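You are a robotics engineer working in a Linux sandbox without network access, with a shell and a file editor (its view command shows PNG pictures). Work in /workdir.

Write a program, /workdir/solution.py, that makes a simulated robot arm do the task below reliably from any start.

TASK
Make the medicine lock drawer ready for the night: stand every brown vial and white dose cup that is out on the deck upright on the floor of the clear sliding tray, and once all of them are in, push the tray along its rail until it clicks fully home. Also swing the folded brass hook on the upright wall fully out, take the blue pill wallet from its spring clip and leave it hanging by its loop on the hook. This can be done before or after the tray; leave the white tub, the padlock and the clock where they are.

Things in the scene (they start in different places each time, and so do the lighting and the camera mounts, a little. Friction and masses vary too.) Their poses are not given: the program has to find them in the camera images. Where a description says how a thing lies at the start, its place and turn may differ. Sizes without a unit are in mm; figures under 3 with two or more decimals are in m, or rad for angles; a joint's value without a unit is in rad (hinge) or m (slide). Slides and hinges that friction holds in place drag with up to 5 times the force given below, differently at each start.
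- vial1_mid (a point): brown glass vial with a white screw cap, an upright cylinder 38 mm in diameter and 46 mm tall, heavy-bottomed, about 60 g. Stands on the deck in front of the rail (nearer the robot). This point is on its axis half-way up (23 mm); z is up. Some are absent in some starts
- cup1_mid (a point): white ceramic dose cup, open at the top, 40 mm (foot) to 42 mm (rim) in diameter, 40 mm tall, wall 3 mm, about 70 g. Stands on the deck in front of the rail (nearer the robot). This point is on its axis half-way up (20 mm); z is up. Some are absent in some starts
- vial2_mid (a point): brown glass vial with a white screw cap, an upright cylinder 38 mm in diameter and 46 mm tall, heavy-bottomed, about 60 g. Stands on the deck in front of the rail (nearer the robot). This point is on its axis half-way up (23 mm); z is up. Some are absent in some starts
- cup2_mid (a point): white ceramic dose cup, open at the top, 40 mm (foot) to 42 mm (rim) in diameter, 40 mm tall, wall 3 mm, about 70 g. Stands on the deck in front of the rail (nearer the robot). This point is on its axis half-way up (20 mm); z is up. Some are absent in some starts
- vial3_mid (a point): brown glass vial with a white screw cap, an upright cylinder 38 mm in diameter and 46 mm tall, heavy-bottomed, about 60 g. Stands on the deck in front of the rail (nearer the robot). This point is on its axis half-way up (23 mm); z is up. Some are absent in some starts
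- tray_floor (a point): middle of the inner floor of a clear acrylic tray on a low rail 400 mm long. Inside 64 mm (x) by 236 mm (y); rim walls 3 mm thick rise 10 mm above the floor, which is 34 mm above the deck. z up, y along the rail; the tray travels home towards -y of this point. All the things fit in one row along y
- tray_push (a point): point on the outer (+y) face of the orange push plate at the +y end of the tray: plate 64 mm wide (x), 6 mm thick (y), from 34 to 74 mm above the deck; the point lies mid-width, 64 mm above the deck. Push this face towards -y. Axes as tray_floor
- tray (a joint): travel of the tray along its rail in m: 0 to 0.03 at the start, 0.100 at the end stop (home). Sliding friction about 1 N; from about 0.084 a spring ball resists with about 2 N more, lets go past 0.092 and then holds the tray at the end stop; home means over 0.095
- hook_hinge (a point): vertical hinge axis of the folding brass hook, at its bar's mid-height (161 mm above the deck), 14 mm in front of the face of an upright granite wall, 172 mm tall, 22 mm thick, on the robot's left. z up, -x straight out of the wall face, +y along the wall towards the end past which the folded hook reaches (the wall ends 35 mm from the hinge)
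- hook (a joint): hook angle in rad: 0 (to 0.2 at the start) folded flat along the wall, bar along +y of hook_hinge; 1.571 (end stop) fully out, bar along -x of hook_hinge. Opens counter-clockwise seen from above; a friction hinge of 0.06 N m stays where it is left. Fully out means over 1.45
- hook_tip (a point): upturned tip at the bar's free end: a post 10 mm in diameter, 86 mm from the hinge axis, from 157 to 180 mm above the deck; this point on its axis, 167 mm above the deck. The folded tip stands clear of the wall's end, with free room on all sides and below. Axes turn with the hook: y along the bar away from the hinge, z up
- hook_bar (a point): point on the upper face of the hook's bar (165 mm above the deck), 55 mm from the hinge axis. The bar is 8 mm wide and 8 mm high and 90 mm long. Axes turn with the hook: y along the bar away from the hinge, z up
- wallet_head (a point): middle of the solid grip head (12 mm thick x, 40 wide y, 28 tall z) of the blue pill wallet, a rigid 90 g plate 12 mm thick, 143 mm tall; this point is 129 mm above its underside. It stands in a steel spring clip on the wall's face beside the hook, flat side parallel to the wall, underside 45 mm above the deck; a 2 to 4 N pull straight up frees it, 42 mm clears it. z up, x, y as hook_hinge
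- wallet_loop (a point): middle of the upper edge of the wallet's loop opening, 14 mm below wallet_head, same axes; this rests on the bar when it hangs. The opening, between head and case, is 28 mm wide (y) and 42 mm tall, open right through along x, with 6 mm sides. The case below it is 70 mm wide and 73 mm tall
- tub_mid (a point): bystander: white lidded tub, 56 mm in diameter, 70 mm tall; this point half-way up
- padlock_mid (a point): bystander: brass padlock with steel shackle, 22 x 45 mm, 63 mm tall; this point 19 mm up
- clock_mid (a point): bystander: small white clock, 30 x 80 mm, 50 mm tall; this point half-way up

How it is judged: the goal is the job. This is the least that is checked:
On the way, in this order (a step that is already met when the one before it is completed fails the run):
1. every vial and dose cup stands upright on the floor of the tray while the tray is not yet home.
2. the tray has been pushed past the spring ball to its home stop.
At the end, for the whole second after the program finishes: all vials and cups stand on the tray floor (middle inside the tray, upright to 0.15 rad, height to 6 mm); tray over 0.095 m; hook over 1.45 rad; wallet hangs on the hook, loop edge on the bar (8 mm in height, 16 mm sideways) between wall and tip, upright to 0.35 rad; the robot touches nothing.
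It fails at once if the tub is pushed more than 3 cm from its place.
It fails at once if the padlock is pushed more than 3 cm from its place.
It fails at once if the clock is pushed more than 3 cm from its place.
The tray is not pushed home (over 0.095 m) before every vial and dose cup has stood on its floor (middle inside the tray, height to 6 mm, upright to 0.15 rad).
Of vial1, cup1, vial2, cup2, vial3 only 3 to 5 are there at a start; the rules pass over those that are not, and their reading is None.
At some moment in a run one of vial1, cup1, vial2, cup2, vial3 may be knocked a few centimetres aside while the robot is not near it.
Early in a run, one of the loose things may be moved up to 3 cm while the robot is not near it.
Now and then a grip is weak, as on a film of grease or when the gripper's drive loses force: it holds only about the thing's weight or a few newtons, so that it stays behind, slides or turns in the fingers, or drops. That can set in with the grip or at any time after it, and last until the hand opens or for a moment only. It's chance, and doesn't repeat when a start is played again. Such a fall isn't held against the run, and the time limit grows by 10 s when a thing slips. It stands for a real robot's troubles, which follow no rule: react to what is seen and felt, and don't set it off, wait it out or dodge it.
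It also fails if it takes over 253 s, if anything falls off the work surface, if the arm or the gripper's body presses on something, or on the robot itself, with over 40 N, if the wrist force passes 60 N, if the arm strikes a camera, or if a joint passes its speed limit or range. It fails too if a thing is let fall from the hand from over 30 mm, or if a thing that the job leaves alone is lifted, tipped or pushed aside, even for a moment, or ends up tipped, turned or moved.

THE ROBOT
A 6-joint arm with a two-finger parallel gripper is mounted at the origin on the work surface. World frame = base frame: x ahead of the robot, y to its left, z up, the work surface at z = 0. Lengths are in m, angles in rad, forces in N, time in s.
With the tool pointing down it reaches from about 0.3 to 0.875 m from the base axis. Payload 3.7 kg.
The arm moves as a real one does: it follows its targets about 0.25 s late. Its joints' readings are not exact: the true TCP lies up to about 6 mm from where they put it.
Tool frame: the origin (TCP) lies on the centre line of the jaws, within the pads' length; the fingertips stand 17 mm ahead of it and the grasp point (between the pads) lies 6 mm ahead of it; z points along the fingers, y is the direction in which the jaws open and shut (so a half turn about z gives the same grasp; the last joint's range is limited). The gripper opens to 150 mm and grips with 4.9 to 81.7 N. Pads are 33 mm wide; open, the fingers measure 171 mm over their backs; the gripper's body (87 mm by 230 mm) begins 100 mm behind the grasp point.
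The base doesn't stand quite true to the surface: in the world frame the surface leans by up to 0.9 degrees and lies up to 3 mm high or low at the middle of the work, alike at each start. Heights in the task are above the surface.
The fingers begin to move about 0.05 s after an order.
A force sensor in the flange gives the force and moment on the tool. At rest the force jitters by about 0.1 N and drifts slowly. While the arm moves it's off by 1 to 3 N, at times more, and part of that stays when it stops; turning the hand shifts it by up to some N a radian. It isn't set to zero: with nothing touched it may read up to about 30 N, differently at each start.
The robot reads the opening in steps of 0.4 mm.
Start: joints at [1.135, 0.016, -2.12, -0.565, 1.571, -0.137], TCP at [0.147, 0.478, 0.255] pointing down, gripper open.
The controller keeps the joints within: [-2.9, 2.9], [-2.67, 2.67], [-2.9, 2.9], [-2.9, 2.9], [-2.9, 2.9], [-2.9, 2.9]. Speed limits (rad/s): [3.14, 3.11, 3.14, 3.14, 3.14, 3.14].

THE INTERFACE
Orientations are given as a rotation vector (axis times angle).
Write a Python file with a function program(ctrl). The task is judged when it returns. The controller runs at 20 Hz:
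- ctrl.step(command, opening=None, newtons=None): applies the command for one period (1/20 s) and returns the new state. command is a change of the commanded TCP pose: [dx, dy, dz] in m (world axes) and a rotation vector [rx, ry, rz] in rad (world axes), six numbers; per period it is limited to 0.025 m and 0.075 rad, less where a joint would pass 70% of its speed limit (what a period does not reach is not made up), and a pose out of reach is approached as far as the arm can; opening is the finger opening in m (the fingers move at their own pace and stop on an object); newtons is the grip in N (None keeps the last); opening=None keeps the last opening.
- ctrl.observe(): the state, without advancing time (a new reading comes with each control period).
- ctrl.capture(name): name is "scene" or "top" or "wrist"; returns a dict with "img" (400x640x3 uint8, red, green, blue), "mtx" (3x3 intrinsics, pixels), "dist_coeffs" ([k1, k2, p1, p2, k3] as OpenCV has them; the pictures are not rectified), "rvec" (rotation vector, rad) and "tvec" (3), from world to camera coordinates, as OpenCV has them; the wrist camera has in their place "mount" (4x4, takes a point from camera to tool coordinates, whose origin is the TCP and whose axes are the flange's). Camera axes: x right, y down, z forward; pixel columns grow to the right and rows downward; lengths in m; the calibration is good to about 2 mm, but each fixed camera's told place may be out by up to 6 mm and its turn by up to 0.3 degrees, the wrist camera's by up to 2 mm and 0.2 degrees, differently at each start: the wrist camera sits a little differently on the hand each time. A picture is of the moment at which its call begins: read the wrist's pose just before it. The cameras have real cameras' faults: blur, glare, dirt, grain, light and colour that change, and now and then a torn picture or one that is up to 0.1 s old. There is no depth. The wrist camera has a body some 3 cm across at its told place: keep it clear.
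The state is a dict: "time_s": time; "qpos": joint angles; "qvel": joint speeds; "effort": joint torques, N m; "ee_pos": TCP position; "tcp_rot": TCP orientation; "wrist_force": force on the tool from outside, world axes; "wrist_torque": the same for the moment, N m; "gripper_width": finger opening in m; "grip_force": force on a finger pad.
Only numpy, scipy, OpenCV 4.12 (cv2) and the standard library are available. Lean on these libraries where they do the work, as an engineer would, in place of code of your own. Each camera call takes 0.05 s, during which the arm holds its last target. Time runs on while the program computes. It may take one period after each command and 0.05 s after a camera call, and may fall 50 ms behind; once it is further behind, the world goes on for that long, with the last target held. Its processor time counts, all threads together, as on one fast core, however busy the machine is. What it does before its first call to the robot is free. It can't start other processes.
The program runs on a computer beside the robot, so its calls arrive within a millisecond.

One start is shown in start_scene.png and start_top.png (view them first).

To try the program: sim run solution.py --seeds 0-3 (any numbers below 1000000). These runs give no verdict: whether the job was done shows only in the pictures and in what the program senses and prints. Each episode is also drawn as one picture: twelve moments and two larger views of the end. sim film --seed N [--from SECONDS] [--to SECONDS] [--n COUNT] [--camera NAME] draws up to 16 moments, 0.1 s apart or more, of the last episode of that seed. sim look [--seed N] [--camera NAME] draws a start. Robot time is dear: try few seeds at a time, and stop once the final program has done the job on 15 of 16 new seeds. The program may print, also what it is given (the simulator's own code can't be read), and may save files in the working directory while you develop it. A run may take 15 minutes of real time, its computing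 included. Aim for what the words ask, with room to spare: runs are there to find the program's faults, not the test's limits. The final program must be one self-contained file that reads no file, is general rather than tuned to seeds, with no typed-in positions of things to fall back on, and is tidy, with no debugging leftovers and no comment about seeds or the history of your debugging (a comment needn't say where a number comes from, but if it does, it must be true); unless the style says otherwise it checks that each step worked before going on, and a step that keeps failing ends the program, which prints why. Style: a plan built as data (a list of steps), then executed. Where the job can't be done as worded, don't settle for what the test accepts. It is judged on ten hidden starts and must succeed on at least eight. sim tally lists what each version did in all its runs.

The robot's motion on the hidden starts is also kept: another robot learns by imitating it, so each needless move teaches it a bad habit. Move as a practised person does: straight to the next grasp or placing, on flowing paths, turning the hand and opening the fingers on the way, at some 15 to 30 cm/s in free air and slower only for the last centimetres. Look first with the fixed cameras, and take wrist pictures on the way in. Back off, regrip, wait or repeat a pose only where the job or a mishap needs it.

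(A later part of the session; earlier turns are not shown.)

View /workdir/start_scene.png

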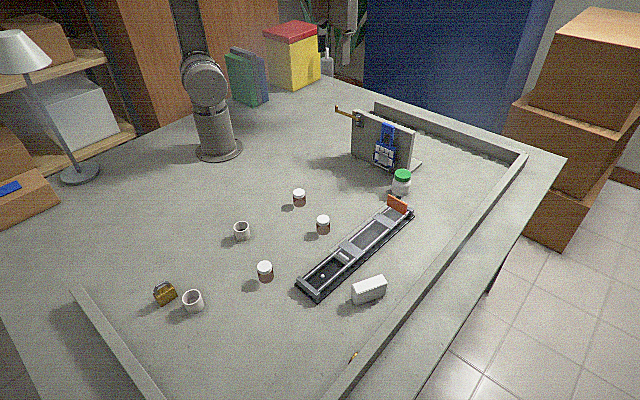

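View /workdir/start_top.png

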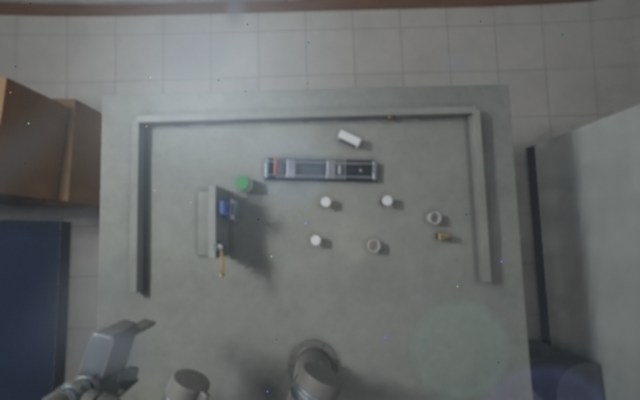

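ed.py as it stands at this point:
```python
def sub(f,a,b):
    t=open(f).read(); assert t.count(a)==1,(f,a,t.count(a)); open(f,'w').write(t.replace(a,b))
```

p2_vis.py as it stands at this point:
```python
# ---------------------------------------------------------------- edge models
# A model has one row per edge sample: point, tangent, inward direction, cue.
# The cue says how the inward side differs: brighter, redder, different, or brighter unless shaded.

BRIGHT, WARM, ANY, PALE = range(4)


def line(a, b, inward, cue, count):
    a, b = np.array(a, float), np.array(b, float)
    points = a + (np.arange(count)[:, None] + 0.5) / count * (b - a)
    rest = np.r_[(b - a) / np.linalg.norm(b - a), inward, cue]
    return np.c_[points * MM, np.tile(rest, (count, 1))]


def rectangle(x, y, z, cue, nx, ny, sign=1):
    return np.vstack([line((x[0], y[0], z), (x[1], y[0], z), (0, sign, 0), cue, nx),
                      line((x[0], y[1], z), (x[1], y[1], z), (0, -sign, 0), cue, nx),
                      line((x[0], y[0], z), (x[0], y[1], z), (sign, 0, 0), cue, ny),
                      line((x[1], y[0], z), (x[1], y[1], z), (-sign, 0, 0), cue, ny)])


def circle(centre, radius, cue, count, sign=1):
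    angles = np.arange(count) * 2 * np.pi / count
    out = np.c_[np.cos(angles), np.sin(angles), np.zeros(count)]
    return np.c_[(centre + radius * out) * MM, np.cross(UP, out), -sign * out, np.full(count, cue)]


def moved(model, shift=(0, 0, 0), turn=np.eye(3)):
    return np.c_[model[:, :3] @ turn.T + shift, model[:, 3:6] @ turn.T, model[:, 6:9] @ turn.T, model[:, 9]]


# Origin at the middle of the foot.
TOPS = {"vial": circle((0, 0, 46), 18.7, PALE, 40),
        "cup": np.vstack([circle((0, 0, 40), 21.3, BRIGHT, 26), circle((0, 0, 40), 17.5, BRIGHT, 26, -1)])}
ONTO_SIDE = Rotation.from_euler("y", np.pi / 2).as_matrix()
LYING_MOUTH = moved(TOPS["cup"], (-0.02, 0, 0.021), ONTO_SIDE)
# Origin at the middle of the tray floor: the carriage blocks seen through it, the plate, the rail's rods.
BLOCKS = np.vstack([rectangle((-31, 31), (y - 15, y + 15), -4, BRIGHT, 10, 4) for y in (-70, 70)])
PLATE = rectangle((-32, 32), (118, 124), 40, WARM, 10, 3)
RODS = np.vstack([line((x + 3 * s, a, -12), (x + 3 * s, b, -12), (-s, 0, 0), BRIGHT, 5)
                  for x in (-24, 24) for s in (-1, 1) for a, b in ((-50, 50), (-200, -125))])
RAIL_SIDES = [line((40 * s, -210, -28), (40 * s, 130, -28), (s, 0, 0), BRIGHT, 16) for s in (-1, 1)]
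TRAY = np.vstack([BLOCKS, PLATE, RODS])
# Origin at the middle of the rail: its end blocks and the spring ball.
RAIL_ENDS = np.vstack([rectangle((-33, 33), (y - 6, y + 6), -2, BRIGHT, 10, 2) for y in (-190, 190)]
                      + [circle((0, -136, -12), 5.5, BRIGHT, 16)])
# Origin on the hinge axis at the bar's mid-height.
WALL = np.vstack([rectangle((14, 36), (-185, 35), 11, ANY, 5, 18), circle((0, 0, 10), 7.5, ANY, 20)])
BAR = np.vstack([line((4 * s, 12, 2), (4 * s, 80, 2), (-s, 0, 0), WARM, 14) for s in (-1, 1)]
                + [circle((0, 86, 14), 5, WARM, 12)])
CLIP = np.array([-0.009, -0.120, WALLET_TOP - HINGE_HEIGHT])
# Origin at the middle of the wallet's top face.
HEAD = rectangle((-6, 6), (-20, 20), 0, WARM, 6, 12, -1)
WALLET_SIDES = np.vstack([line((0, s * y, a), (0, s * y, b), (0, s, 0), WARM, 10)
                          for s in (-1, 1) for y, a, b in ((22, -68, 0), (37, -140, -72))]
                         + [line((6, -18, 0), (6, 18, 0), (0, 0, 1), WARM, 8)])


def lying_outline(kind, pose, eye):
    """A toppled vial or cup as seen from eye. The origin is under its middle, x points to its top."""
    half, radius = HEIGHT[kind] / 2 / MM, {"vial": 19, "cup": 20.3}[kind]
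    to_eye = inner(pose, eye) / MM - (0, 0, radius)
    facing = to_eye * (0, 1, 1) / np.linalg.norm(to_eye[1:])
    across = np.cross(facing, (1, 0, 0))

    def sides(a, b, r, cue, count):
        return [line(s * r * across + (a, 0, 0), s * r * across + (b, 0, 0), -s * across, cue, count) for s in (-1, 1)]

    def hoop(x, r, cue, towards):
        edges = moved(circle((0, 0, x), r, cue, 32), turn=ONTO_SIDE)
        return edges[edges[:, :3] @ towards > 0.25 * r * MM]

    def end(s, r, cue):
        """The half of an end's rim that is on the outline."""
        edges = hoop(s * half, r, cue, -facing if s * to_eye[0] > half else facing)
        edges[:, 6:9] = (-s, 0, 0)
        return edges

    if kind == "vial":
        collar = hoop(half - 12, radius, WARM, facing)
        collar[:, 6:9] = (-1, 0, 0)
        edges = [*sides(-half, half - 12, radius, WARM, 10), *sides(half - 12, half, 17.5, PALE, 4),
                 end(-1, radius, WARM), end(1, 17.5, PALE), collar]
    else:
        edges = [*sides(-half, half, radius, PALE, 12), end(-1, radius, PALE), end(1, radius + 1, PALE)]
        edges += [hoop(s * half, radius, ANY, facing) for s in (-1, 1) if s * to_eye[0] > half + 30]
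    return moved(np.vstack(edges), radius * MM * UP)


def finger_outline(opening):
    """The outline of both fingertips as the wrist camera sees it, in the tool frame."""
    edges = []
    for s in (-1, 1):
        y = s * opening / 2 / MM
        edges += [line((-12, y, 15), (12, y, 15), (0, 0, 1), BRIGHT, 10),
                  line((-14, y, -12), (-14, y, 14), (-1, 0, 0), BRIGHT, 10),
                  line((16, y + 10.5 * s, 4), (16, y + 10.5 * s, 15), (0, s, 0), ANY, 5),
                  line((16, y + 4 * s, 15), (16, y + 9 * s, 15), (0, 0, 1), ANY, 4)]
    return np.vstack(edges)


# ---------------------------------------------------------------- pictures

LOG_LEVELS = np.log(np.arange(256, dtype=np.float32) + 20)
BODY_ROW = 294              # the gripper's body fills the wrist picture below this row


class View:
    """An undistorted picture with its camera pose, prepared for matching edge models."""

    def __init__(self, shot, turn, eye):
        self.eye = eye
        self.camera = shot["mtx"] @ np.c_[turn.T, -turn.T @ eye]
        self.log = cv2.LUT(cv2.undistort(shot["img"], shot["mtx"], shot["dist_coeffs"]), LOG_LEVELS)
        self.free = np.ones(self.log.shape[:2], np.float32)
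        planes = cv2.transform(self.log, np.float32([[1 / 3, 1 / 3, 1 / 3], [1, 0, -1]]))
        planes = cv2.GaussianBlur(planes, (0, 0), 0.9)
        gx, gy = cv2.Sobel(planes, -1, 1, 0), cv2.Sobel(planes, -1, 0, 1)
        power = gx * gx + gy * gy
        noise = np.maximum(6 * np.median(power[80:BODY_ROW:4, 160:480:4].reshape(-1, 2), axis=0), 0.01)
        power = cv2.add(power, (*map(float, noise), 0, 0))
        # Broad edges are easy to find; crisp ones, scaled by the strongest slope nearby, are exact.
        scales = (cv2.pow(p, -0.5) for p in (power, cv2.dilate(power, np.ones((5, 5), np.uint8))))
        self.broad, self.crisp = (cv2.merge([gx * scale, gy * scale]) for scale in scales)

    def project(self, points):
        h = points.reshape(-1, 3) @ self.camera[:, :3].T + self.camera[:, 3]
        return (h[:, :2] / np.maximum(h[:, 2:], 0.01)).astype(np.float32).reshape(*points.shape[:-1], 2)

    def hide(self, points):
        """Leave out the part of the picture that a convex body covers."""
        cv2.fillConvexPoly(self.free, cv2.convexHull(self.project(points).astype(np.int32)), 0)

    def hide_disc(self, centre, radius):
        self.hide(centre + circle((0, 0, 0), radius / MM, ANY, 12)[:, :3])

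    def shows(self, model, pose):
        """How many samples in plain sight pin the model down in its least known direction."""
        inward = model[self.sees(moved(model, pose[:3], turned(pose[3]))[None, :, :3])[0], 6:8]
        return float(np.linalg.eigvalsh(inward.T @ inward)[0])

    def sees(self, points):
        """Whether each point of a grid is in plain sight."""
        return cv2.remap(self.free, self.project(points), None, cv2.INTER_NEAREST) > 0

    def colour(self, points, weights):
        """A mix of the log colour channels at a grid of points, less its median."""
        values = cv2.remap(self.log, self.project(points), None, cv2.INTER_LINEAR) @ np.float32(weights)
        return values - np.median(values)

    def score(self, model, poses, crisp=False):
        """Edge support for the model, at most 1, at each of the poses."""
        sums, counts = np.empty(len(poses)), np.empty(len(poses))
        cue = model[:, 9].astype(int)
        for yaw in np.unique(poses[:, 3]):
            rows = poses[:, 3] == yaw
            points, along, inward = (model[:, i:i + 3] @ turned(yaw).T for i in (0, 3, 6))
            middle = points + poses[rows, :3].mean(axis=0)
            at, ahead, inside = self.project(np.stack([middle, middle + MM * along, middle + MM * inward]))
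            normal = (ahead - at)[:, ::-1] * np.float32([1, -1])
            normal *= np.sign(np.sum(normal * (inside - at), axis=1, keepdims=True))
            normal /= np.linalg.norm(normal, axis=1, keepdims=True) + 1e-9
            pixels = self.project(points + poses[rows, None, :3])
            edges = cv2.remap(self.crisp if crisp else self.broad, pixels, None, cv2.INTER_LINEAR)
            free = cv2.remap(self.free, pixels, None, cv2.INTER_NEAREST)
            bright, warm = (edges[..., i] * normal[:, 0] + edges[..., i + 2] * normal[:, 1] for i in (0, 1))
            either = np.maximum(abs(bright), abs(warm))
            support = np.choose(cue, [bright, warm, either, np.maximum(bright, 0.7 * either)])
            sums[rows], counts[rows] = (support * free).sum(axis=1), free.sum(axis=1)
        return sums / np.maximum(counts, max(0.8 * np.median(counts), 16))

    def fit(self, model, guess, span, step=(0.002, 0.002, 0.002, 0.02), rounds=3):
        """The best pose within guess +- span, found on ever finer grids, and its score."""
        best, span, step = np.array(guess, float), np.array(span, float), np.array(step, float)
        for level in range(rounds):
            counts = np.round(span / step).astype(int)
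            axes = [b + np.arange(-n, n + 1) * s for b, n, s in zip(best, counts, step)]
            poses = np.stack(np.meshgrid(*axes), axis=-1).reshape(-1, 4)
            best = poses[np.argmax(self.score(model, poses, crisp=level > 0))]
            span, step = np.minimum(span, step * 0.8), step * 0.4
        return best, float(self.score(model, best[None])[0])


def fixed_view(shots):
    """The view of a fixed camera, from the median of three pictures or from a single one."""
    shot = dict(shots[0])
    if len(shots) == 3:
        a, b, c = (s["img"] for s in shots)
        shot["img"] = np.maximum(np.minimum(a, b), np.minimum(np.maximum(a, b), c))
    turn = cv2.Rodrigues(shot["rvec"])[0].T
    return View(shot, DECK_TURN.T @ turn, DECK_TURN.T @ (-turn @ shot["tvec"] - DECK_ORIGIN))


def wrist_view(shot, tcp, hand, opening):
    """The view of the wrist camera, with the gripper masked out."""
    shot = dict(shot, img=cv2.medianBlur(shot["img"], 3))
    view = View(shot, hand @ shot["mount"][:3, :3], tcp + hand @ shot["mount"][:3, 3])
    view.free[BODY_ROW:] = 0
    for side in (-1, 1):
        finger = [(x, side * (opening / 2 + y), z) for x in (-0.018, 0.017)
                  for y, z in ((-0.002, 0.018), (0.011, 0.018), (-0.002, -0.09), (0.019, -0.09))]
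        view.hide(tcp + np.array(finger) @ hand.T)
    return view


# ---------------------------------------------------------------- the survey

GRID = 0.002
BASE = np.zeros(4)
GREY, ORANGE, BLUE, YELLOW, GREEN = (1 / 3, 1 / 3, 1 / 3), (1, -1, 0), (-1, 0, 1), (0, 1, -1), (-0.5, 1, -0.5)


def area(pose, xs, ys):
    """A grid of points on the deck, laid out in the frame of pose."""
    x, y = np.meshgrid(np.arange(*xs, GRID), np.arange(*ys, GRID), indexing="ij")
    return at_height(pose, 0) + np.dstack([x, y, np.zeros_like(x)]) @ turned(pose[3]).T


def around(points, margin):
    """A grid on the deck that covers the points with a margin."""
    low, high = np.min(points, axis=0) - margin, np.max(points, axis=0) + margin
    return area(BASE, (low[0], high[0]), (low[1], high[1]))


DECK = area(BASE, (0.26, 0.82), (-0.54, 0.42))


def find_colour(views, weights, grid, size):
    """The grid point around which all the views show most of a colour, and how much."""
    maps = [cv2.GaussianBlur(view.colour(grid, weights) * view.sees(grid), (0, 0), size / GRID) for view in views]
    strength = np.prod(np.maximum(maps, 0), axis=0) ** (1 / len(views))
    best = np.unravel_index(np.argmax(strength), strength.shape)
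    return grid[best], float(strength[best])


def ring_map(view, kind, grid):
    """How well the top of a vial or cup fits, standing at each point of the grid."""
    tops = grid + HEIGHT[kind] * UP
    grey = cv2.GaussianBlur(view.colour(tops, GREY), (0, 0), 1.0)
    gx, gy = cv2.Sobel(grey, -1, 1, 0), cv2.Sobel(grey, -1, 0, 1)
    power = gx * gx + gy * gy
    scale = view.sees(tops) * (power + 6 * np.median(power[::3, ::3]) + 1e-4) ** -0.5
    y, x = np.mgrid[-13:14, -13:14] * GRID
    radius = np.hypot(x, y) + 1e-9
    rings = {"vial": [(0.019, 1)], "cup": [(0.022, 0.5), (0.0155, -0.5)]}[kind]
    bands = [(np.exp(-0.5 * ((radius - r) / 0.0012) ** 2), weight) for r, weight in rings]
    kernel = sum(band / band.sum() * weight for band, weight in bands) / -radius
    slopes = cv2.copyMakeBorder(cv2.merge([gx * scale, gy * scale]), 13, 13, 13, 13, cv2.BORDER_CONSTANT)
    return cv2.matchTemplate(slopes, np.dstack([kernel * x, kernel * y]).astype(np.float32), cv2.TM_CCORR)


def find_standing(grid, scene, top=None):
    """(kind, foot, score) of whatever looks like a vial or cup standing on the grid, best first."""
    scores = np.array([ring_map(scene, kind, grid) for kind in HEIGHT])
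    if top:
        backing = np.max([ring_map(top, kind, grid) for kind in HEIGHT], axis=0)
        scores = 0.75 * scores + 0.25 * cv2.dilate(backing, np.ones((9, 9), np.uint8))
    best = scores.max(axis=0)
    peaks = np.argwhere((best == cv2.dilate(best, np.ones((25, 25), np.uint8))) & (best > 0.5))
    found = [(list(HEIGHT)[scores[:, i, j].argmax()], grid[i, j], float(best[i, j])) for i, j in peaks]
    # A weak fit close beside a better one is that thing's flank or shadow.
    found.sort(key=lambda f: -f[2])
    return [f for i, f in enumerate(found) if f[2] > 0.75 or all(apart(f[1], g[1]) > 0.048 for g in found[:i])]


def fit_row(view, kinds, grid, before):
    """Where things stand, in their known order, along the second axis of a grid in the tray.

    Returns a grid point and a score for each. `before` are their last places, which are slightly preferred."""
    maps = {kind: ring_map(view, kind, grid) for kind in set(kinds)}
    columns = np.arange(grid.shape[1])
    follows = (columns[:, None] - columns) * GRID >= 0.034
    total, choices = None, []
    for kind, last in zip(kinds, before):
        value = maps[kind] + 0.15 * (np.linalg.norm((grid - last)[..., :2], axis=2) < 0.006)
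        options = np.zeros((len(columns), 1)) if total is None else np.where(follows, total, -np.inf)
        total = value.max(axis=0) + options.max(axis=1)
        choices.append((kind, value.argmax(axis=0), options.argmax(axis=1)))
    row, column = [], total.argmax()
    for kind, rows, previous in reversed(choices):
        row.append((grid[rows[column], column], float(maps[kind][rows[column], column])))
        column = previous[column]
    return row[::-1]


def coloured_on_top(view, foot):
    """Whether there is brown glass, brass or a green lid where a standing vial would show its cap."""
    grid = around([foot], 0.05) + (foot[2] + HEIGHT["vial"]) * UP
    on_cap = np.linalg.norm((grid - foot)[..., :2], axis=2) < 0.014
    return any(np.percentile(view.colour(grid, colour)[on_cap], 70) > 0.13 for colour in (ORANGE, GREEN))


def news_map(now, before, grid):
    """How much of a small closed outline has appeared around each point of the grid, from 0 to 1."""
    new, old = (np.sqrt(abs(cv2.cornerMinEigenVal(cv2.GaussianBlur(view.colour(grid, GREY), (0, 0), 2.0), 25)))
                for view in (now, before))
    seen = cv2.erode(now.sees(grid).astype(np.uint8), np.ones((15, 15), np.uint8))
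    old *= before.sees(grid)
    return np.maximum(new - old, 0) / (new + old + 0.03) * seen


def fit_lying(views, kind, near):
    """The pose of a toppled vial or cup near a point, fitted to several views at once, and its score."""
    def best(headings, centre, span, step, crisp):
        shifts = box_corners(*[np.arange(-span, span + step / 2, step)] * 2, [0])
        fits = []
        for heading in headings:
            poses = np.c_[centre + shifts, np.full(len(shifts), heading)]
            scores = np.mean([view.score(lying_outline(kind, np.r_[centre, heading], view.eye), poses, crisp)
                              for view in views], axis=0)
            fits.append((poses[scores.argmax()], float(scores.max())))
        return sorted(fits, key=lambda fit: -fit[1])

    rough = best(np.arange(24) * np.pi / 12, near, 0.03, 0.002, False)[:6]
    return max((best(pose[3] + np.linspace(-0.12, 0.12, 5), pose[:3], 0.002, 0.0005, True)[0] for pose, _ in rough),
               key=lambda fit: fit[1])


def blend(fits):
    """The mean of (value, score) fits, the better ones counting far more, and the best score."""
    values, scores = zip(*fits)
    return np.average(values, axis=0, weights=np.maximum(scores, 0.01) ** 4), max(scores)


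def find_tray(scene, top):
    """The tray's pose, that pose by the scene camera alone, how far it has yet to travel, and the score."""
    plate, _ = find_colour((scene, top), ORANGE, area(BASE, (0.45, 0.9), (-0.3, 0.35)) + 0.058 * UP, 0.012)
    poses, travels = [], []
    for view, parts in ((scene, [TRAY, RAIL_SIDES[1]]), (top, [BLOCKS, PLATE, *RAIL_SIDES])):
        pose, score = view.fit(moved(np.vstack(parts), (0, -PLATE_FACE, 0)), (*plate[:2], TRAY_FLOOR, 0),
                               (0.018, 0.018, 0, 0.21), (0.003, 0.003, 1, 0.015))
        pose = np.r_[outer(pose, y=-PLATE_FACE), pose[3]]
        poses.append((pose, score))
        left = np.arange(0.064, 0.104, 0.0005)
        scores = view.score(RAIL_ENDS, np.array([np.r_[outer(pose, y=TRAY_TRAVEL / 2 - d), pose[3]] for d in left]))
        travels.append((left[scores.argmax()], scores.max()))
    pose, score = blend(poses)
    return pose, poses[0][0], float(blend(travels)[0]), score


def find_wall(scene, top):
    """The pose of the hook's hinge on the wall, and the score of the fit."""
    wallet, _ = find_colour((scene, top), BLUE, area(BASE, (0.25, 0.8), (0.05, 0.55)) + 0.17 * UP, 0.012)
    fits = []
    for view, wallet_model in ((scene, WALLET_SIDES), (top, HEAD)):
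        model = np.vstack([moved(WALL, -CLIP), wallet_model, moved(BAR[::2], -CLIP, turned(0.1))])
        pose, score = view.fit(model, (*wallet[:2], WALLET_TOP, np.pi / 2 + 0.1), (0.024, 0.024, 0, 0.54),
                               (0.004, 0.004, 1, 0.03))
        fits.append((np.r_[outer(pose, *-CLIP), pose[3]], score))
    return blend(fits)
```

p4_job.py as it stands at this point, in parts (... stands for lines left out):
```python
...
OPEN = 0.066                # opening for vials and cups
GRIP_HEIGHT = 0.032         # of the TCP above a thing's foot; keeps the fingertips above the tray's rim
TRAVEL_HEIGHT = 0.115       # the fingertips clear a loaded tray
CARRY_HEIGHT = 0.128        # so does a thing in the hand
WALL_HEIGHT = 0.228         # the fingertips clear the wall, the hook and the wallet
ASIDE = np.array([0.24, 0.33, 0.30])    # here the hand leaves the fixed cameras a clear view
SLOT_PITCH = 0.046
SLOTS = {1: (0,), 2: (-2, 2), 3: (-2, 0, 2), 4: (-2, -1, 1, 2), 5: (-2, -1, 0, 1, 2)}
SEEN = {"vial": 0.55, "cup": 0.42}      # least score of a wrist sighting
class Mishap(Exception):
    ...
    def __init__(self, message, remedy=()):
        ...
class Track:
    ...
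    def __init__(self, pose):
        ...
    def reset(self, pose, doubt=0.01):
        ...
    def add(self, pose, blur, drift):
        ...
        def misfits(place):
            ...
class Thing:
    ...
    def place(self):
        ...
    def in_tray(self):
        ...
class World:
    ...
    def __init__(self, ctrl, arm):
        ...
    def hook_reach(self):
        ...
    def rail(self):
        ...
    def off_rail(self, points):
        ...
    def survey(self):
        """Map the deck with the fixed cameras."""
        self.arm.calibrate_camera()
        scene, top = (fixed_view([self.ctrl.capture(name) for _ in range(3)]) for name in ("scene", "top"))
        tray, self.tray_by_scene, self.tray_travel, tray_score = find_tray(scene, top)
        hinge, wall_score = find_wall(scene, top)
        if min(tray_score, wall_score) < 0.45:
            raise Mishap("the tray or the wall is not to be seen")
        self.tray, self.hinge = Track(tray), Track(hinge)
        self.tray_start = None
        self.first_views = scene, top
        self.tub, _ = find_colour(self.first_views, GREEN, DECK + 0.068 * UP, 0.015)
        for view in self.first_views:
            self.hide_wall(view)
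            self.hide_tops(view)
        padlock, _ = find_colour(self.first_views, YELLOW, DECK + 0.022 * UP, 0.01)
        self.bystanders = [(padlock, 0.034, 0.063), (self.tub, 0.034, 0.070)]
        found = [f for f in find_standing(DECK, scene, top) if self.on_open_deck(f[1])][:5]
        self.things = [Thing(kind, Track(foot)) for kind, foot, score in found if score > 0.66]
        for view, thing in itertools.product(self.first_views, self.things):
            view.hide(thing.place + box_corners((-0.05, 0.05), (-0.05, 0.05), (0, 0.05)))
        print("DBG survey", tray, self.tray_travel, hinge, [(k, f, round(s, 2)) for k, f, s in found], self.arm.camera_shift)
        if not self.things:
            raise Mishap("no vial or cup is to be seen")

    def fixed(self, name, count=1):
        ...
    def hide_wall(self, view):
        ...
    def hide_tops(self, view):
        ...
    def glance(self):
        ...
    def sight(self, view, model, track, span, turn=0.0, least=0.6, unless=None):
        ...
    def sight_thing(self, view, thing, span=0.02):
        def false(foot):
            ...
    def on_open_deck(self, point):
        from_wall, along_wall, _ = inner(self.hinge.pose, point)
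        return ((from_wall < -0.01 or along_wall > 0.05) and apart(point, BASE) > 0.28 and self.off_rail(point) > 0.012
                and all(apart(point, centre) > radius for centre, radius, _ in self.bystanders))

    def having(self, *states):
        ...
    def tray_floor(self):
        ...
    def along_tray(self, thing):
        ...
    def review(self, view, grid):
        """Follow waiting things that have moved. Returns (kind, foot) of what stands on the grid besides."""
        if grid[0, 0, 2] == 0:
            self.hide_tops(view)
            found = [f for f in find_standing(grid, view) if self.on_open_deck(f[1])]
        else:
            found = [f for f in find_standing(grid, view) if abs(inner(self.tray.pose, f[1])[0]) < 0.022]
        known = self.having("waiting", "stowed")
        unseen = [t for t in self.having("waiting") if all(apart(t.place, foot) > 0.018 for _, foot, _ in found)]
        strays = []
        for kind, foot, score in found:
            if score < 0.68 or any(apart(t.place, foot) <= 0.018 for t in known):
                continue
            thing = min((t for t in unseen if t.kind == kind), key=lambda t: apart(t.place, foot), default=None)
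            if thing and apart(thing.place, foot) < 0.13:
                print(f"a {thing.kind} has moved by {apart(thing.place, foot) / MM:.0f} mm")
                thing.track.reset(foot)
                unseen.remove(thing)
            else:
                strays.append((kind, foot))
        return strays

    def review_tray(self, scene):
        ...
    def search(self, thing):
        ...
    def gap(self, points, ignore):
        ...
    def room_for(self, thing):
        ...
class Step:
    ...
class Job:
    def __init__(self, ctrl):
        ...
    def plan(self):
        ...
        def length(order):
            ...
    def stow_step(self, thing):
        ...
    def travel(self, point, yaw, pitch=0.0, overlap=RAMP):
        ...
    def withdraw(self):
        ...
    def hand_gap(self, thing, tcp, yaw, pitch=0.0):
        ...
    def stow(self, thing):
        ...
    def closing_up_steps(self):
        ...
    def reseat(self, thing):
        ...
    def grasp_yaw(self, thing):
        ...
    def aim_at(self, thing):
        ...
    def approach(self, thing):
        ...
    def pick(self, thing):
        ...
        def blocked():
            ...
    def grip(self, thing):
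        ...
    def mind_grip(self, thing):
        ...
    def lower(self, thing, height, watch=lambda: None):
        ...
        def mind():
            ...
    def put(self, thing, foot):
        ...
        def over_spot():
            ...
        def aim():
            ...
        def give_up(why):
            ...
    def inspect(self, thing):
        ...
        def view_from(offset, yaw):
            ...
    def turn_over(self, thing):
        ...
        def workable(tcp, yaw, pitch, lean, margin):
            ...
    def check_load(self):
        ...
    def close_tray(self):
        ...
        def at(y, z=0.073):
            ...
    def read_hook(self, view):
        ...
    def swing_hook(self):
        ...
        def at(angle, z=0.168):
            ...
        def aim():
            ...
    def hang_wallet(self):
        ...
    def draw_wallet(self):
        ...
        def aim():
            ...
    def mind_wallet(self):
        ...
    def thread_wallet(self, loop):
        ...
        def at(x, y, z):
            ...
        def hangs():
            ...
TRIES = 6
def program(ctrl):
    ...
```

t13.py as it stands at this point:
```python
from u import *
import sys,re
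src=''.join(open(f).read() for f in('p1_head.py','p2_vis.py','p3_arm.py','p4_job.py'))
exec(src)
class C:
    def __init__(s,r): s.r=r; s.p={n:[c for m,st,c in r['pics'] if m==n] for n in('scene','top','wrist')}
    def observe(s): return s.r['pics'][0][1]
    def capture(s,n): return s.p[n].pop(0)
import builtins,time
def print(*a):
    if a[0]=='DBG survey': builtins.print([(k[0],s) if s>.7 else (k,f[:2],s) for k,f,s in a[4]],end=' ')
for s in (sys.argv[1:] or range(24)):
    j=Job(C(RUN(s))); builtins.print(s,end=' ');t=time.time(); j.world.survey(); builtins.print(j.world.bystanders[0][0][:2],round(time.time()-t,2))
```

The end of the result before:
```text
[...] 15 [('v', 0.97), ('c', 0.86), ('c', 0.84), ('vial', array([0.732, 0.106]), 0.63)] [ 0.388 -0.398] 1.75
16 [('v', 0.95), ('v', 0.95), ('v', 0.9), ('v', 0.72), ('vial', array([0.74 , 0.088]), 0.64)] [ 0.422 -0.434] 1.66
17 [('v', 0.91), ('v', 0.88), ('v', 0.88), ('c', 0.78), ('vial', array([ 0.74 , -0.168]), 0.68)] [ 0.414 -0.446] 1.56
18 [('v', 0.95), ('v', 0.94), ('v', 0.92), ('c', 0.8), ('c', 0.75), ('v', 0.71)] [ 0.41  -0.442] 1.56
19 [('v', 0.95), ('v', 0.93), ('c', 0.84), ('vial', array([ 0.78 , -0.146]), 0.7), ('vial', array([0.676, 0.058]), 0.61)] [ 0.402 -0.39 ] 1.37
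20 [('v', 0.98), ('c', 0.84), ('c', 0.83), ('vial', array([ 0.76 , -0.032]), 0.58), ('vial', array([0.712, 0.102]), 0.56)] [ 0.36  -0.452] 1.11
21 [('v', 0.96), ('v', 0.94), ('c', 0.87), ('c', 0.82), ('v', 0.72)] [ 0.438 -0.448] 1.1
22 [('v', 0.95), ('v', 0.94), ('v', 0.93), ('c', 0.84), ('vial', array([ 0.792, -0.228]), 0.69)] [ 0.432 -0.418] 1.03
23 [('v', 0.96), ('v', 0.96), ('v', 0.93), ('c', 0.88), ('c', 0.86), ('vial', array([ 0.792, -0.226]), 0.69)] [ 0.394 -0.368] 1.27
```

```bash
cd /workdir; python3 - <<'E'
from ed import sub
sub('p2_vis.py','def find_colour(views, weights, grid, size):','def find_colour(views, weights, grid, size, allowed=True):')
sub('p2_vis.py','** (1 / len(views))\n','** (1 / len(views)) * allowed\n')
sub('p4_job.py','''        padlock, _ = find_colour(self.first_views, YELLOW, DECK + 0.022 * UP, 0.01)
''','''        off_plate = np.linalg.norm(DECK - outer(tray, y=PLATE_FACE), axis=2) > 0.1
        padlock, _ = find_colour([scene], YELLOW, DECK + 0.022 * UP, 0.01, off_plate)
''')
sub('p4_job.py','''        found = [f for f in find_standing(DECK, scene, top) if self.on_open_deck(f[1])][:5]
        self.things = [Thing(kind, Track(foot)) for kind, foot, score in found if score > 0.66]
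''','''        found = [f for f in find_standing(DECK, scene, top) if self.on_open_deck(f[1])]
        self.things = [Thing(kind, Track(foot)) for kind, foot, score in found if score > FOUND[kind]][:5]
''')
sub('p4_job.py','''SEEN = {''','''FOUND = {"vial": 0.75, "cup": 0.62}     # least score of a thing found by search
SEEN = {''')
sub('p4_job.py','if score < 0.68 or any','if score < FOUND[kind] or any')
sub('p4_job.py','''        from_wall, along_wall, _ = inner(self.hinge.pose, point)
        return ((from_wall < -0.01 or along_wall > 0.05) and apart(point, BASE) > 0.28 and self.off_rail(point) > 0.012
''','''        """Whether a vial or cup can stand there: in front of the rail or beyond its ends, and on nothing else."""
        from_wall, along_wall, _ = inner(self.hinge.pose, point)
        return ((from_wall < -0.01 or along_wall > 0.05) and apart(point, BASE) > 0.28
                and inner(self.rail, point)[0] < 0.07 and self.off_rail(point) > 0.012
''')
sub('p2_vis.py','''    # A weak fit close beside a better one is that thing's flank or shadow.
    found.sort(key=lambda f: -f[2])
    return [f for i, f in enumerate(found) if f[2] > 0.75 or all(apart(f[1], g[1]) > 0.048 for g in found[:i])]
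''','''    found.sort(key=lambda f: -f[2])
    # A weak fit close beside a better one is that thing's flank or shadow.
    return [f for i, f in enumerate(found) if f[2] > 0.75 or all(apart(f[1], g[1]) > 0.048 for g in found[:i])]
''')
E
python3 t13.py; cat > t14.py <<'E'
# scene-only single-picture scores at start
exec(open('t13.py').read().split('for s in (sys')[0])
def print(*a): pass
for s in range(24):
    r=RUN(s); j=Job(C(r)); w=j.world; w.survey()
    out=[]
    for n,st,c in [p for p in r['pics'] if p[0]=='scene'][2:]:
        j.arm.read(st); v=fixed_view([c]); j.arm.hide_in(v); w.hide_wall(v); w.hide_tops(v)
        f=[f for f in find_standing(DECK,v) if w.on_open_deck(f[1])]
        out+=[(k[0]+('' if any(apart(t.place,p)<0.018 for t in w.things) else '!'),round(sc,2)) for k,p,sc in f]
    builtins.print(s,{k:(min(x for q,x in out if q==k),max(x for q,x in out if q==k)) for k in sorted({q for q,_ in out})})
E
python3 t14.py
```

```text
0 [('v', 0.97), ('v', 0.95), ('v', 0.95), ('c', 0.9), ('c', 0.83)] [ 0.408 -0.398] 1.64
1 [('v', 0.95), ('v', 0.94), ('v', 0.87), ('c', 0.8), ('c', 0.74)] [ 0.422 -0.39 ] 1.2
2 [('v', 0.95), ('v', 0.95), ('v', 0.93), ('c', 0.89), ('c', 0.87)] [ 0.402 -0.404] 1.15
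3 [('v', 0.96), ('v', 0.93), ('v', 0.92), ('c', 0.83), ('c', 0.81)] [ 0.462 -0.418] 1.8
4 [('v', 0.97), ('v', 0.95), ('c', 0.83), ('c', 0.81)] [ 0.44  -0.456] 1.74
5 [('v', 0.94), ('c', 0.83), ('c', 0.74)] [ 0.412 -0.414] 1.69
6 [('v', 0.94), ('v', 0.93), ('v', 0.93), ('c', 0.81), ('c', 0.79)] [0.266 0.354] 1.83
7 [('v', 0.96), ('v', 0.94), ('c', 0.89), ('c', 0.87)] [ 0.416 -0.452] 1.64
8 [('v', 0.94), ('v', 0.91), ('c', 0.8)] [ 0.462 -0.416] 1.67
9 [('v', 0.95), ('v', 0.95), ('v', 0.94)] [ 0.378 -0.42 ] 1.83
10 [('v', 0.96), ('v', 0.96), ('v', 0.92), ('c', 0.85)] [ 0.412 -0.44 ] 1.06
11 [('v', 0.95), ('v', 0.94), ('c', 0.8)] [ 0.464 -0.44 ] 1.64
12 [('v', 0.94), ('v', 0.93), ('v', 0.93), ('c', 0.89), ('vial', array([0.642, 0.178]), 0.53)] [ 0.418 -0.458] 1.8
13 [('v', 0.97), ('v', 0.95), ('v', 0.94), ('c', 0.89), ('c', 0.89)] [ 0.436 -0.406] 1.56
14 [('v', 0.93), ('v', 0.92), ('c', 0.85), ('c', 0.79)] [ 0.454 -0.43 ] 1.68
15 [('v', 0.97), ('c', 0.86), ('c', 0.84)] [ 0.39  -0.402] 1.07
16 [('v', 0.95), ('v', 0.95), ('v', 0.9), ('vial', array([0.74 , 0.088]), 0.64)] [ 0.426 -0.428] 1.18
17 [('v', 0.91), ('v', 0.88), ('v', 0.88), ('c', 0.78)] [ 0.422 -0.456] 1.08
18 [('v', 0.95), ('v', 0.94), ('v', 0.92), ('c', 0.8), ('c', 0.75)] [ 0.416 -0.448] 1.15
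19 [('v', 0.95), ('v', 0.93), ('c', 0.84), ('vial', array([0.676, 0.058]), 0.61)] [ 0.396 -0.392] 1.19
20 [('v', 0.98), ('c', 0.84), ('c', 0.83), ('vial', array([0.712, 0.102]), 0.56)] [ 0.366 -0.454] 0.95
21 [('v', 0.96), ('v', 0.94), ('c', 0.87), ('c', 0.82)] [ 0.436 -0.454] 1.23
22 [('v', 0.95), ('v', 0.94), ('v', 0.93), ('c', 0.84)] [ 0.432 -0.418] 1.05
23 [('v', 0.96), ('v', 0.96), ('v', 0.93), ('c', 0.88), ('c', 0.86)] [ 0.4   -0.372] 1.18
0 {'c': (0.89, 0.91), 'v': (0.9, 0.95), 'v!': (0.54, 0.74)}
1 {'c': (0.82, 0.91), 'v': (0.84, 0.94), 'v!': (0.5, 0.75)}
2 {'c': (0.89, 0.93), 'v': (0.91, 0.94), 'v!': (0.52, 0.6)}
3 {'c': (0.67, 0.84), 'v': (0.77, 0.98), 'v!': (0.5, 0.58)}
4 {'c': (0.83, 0.88), 'v': (0.93, 0.97), 'v!': (0.52, 0.85)}
5 {'c': (0.72, 0.84), 'v': (0.91, 0.91), 'v!': (0.53, 0.53)}
6 {'c': (0.82, 0.84), 'v': (0.78, 0.91), 'v!': (0.53, 0.61)}
7 {'c': (0.54, 0.89), 'v': (0.92, 0.95), 'v!': (0.56, 0.86)}
8 {'c': (0.87, 0.93), 'v': (0.88, 0.95), 'v!': (0.51, 0.92)}
9 {'v': (0.89, 0.95), 'v!': (0.53, 0.74)}
10 {'c': (0.85, 0.85), 'v': (0.89, 0.95), 'v!': (0.5, 0.55)}
11 {'c': (0.94, 0.95), 'v': (0.95, 0.97), 'v!': (0.71, 0.95)}
12 {'c': (0.89, 0.9), 'v': (0.9, 0.93), 'v!': (0.53, 0.92)}
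13 {'c': (0.54, 0.94), 'v': (0.91, 0.96), 'v!': (0.52, 0.62)}
14 {'c': (0.82, 0.83), 'v': (0.88, 0.9), 'v!': (0.62, 0.62)}
15 {'c': (0.88, 0.91), 'v': (0.95, 0.96), 'v!': (0.76, 0.81)}
16 {'v': (0.88, 0.95), 'v!': (0.63, 0.82)}
17 {'c': (0.79, 0.86), 'v': (0.58, 0.89), 'v!': (0.5, 0.64)}
18 {'c': (0.78, 0.84), 'v': (0.89, 0.93), 'v!': (0.52, 0.52)}
19 {'c': (0.91, 0.91), 'v': (0.91, 0.94), 'v!': (0.69, 0.78)}
20 {'c': (0.86, 0.88), 'v': (0.97, 0.97), 'v!': (0.6, 0.95)}
21 {'c': (0.9, 0.91), 'v': (0.93, 0.96), 'v!': (0.51, 0.58)}
22 {'c': (0.59, 0.87), 'v': (0.9, 0.94), 'v!': (0.5, 0.71)}
23 {'c': (0.85, 0.89), 'v': (0.54, 0.95), 'v!': (0.51, 0.51)}
```

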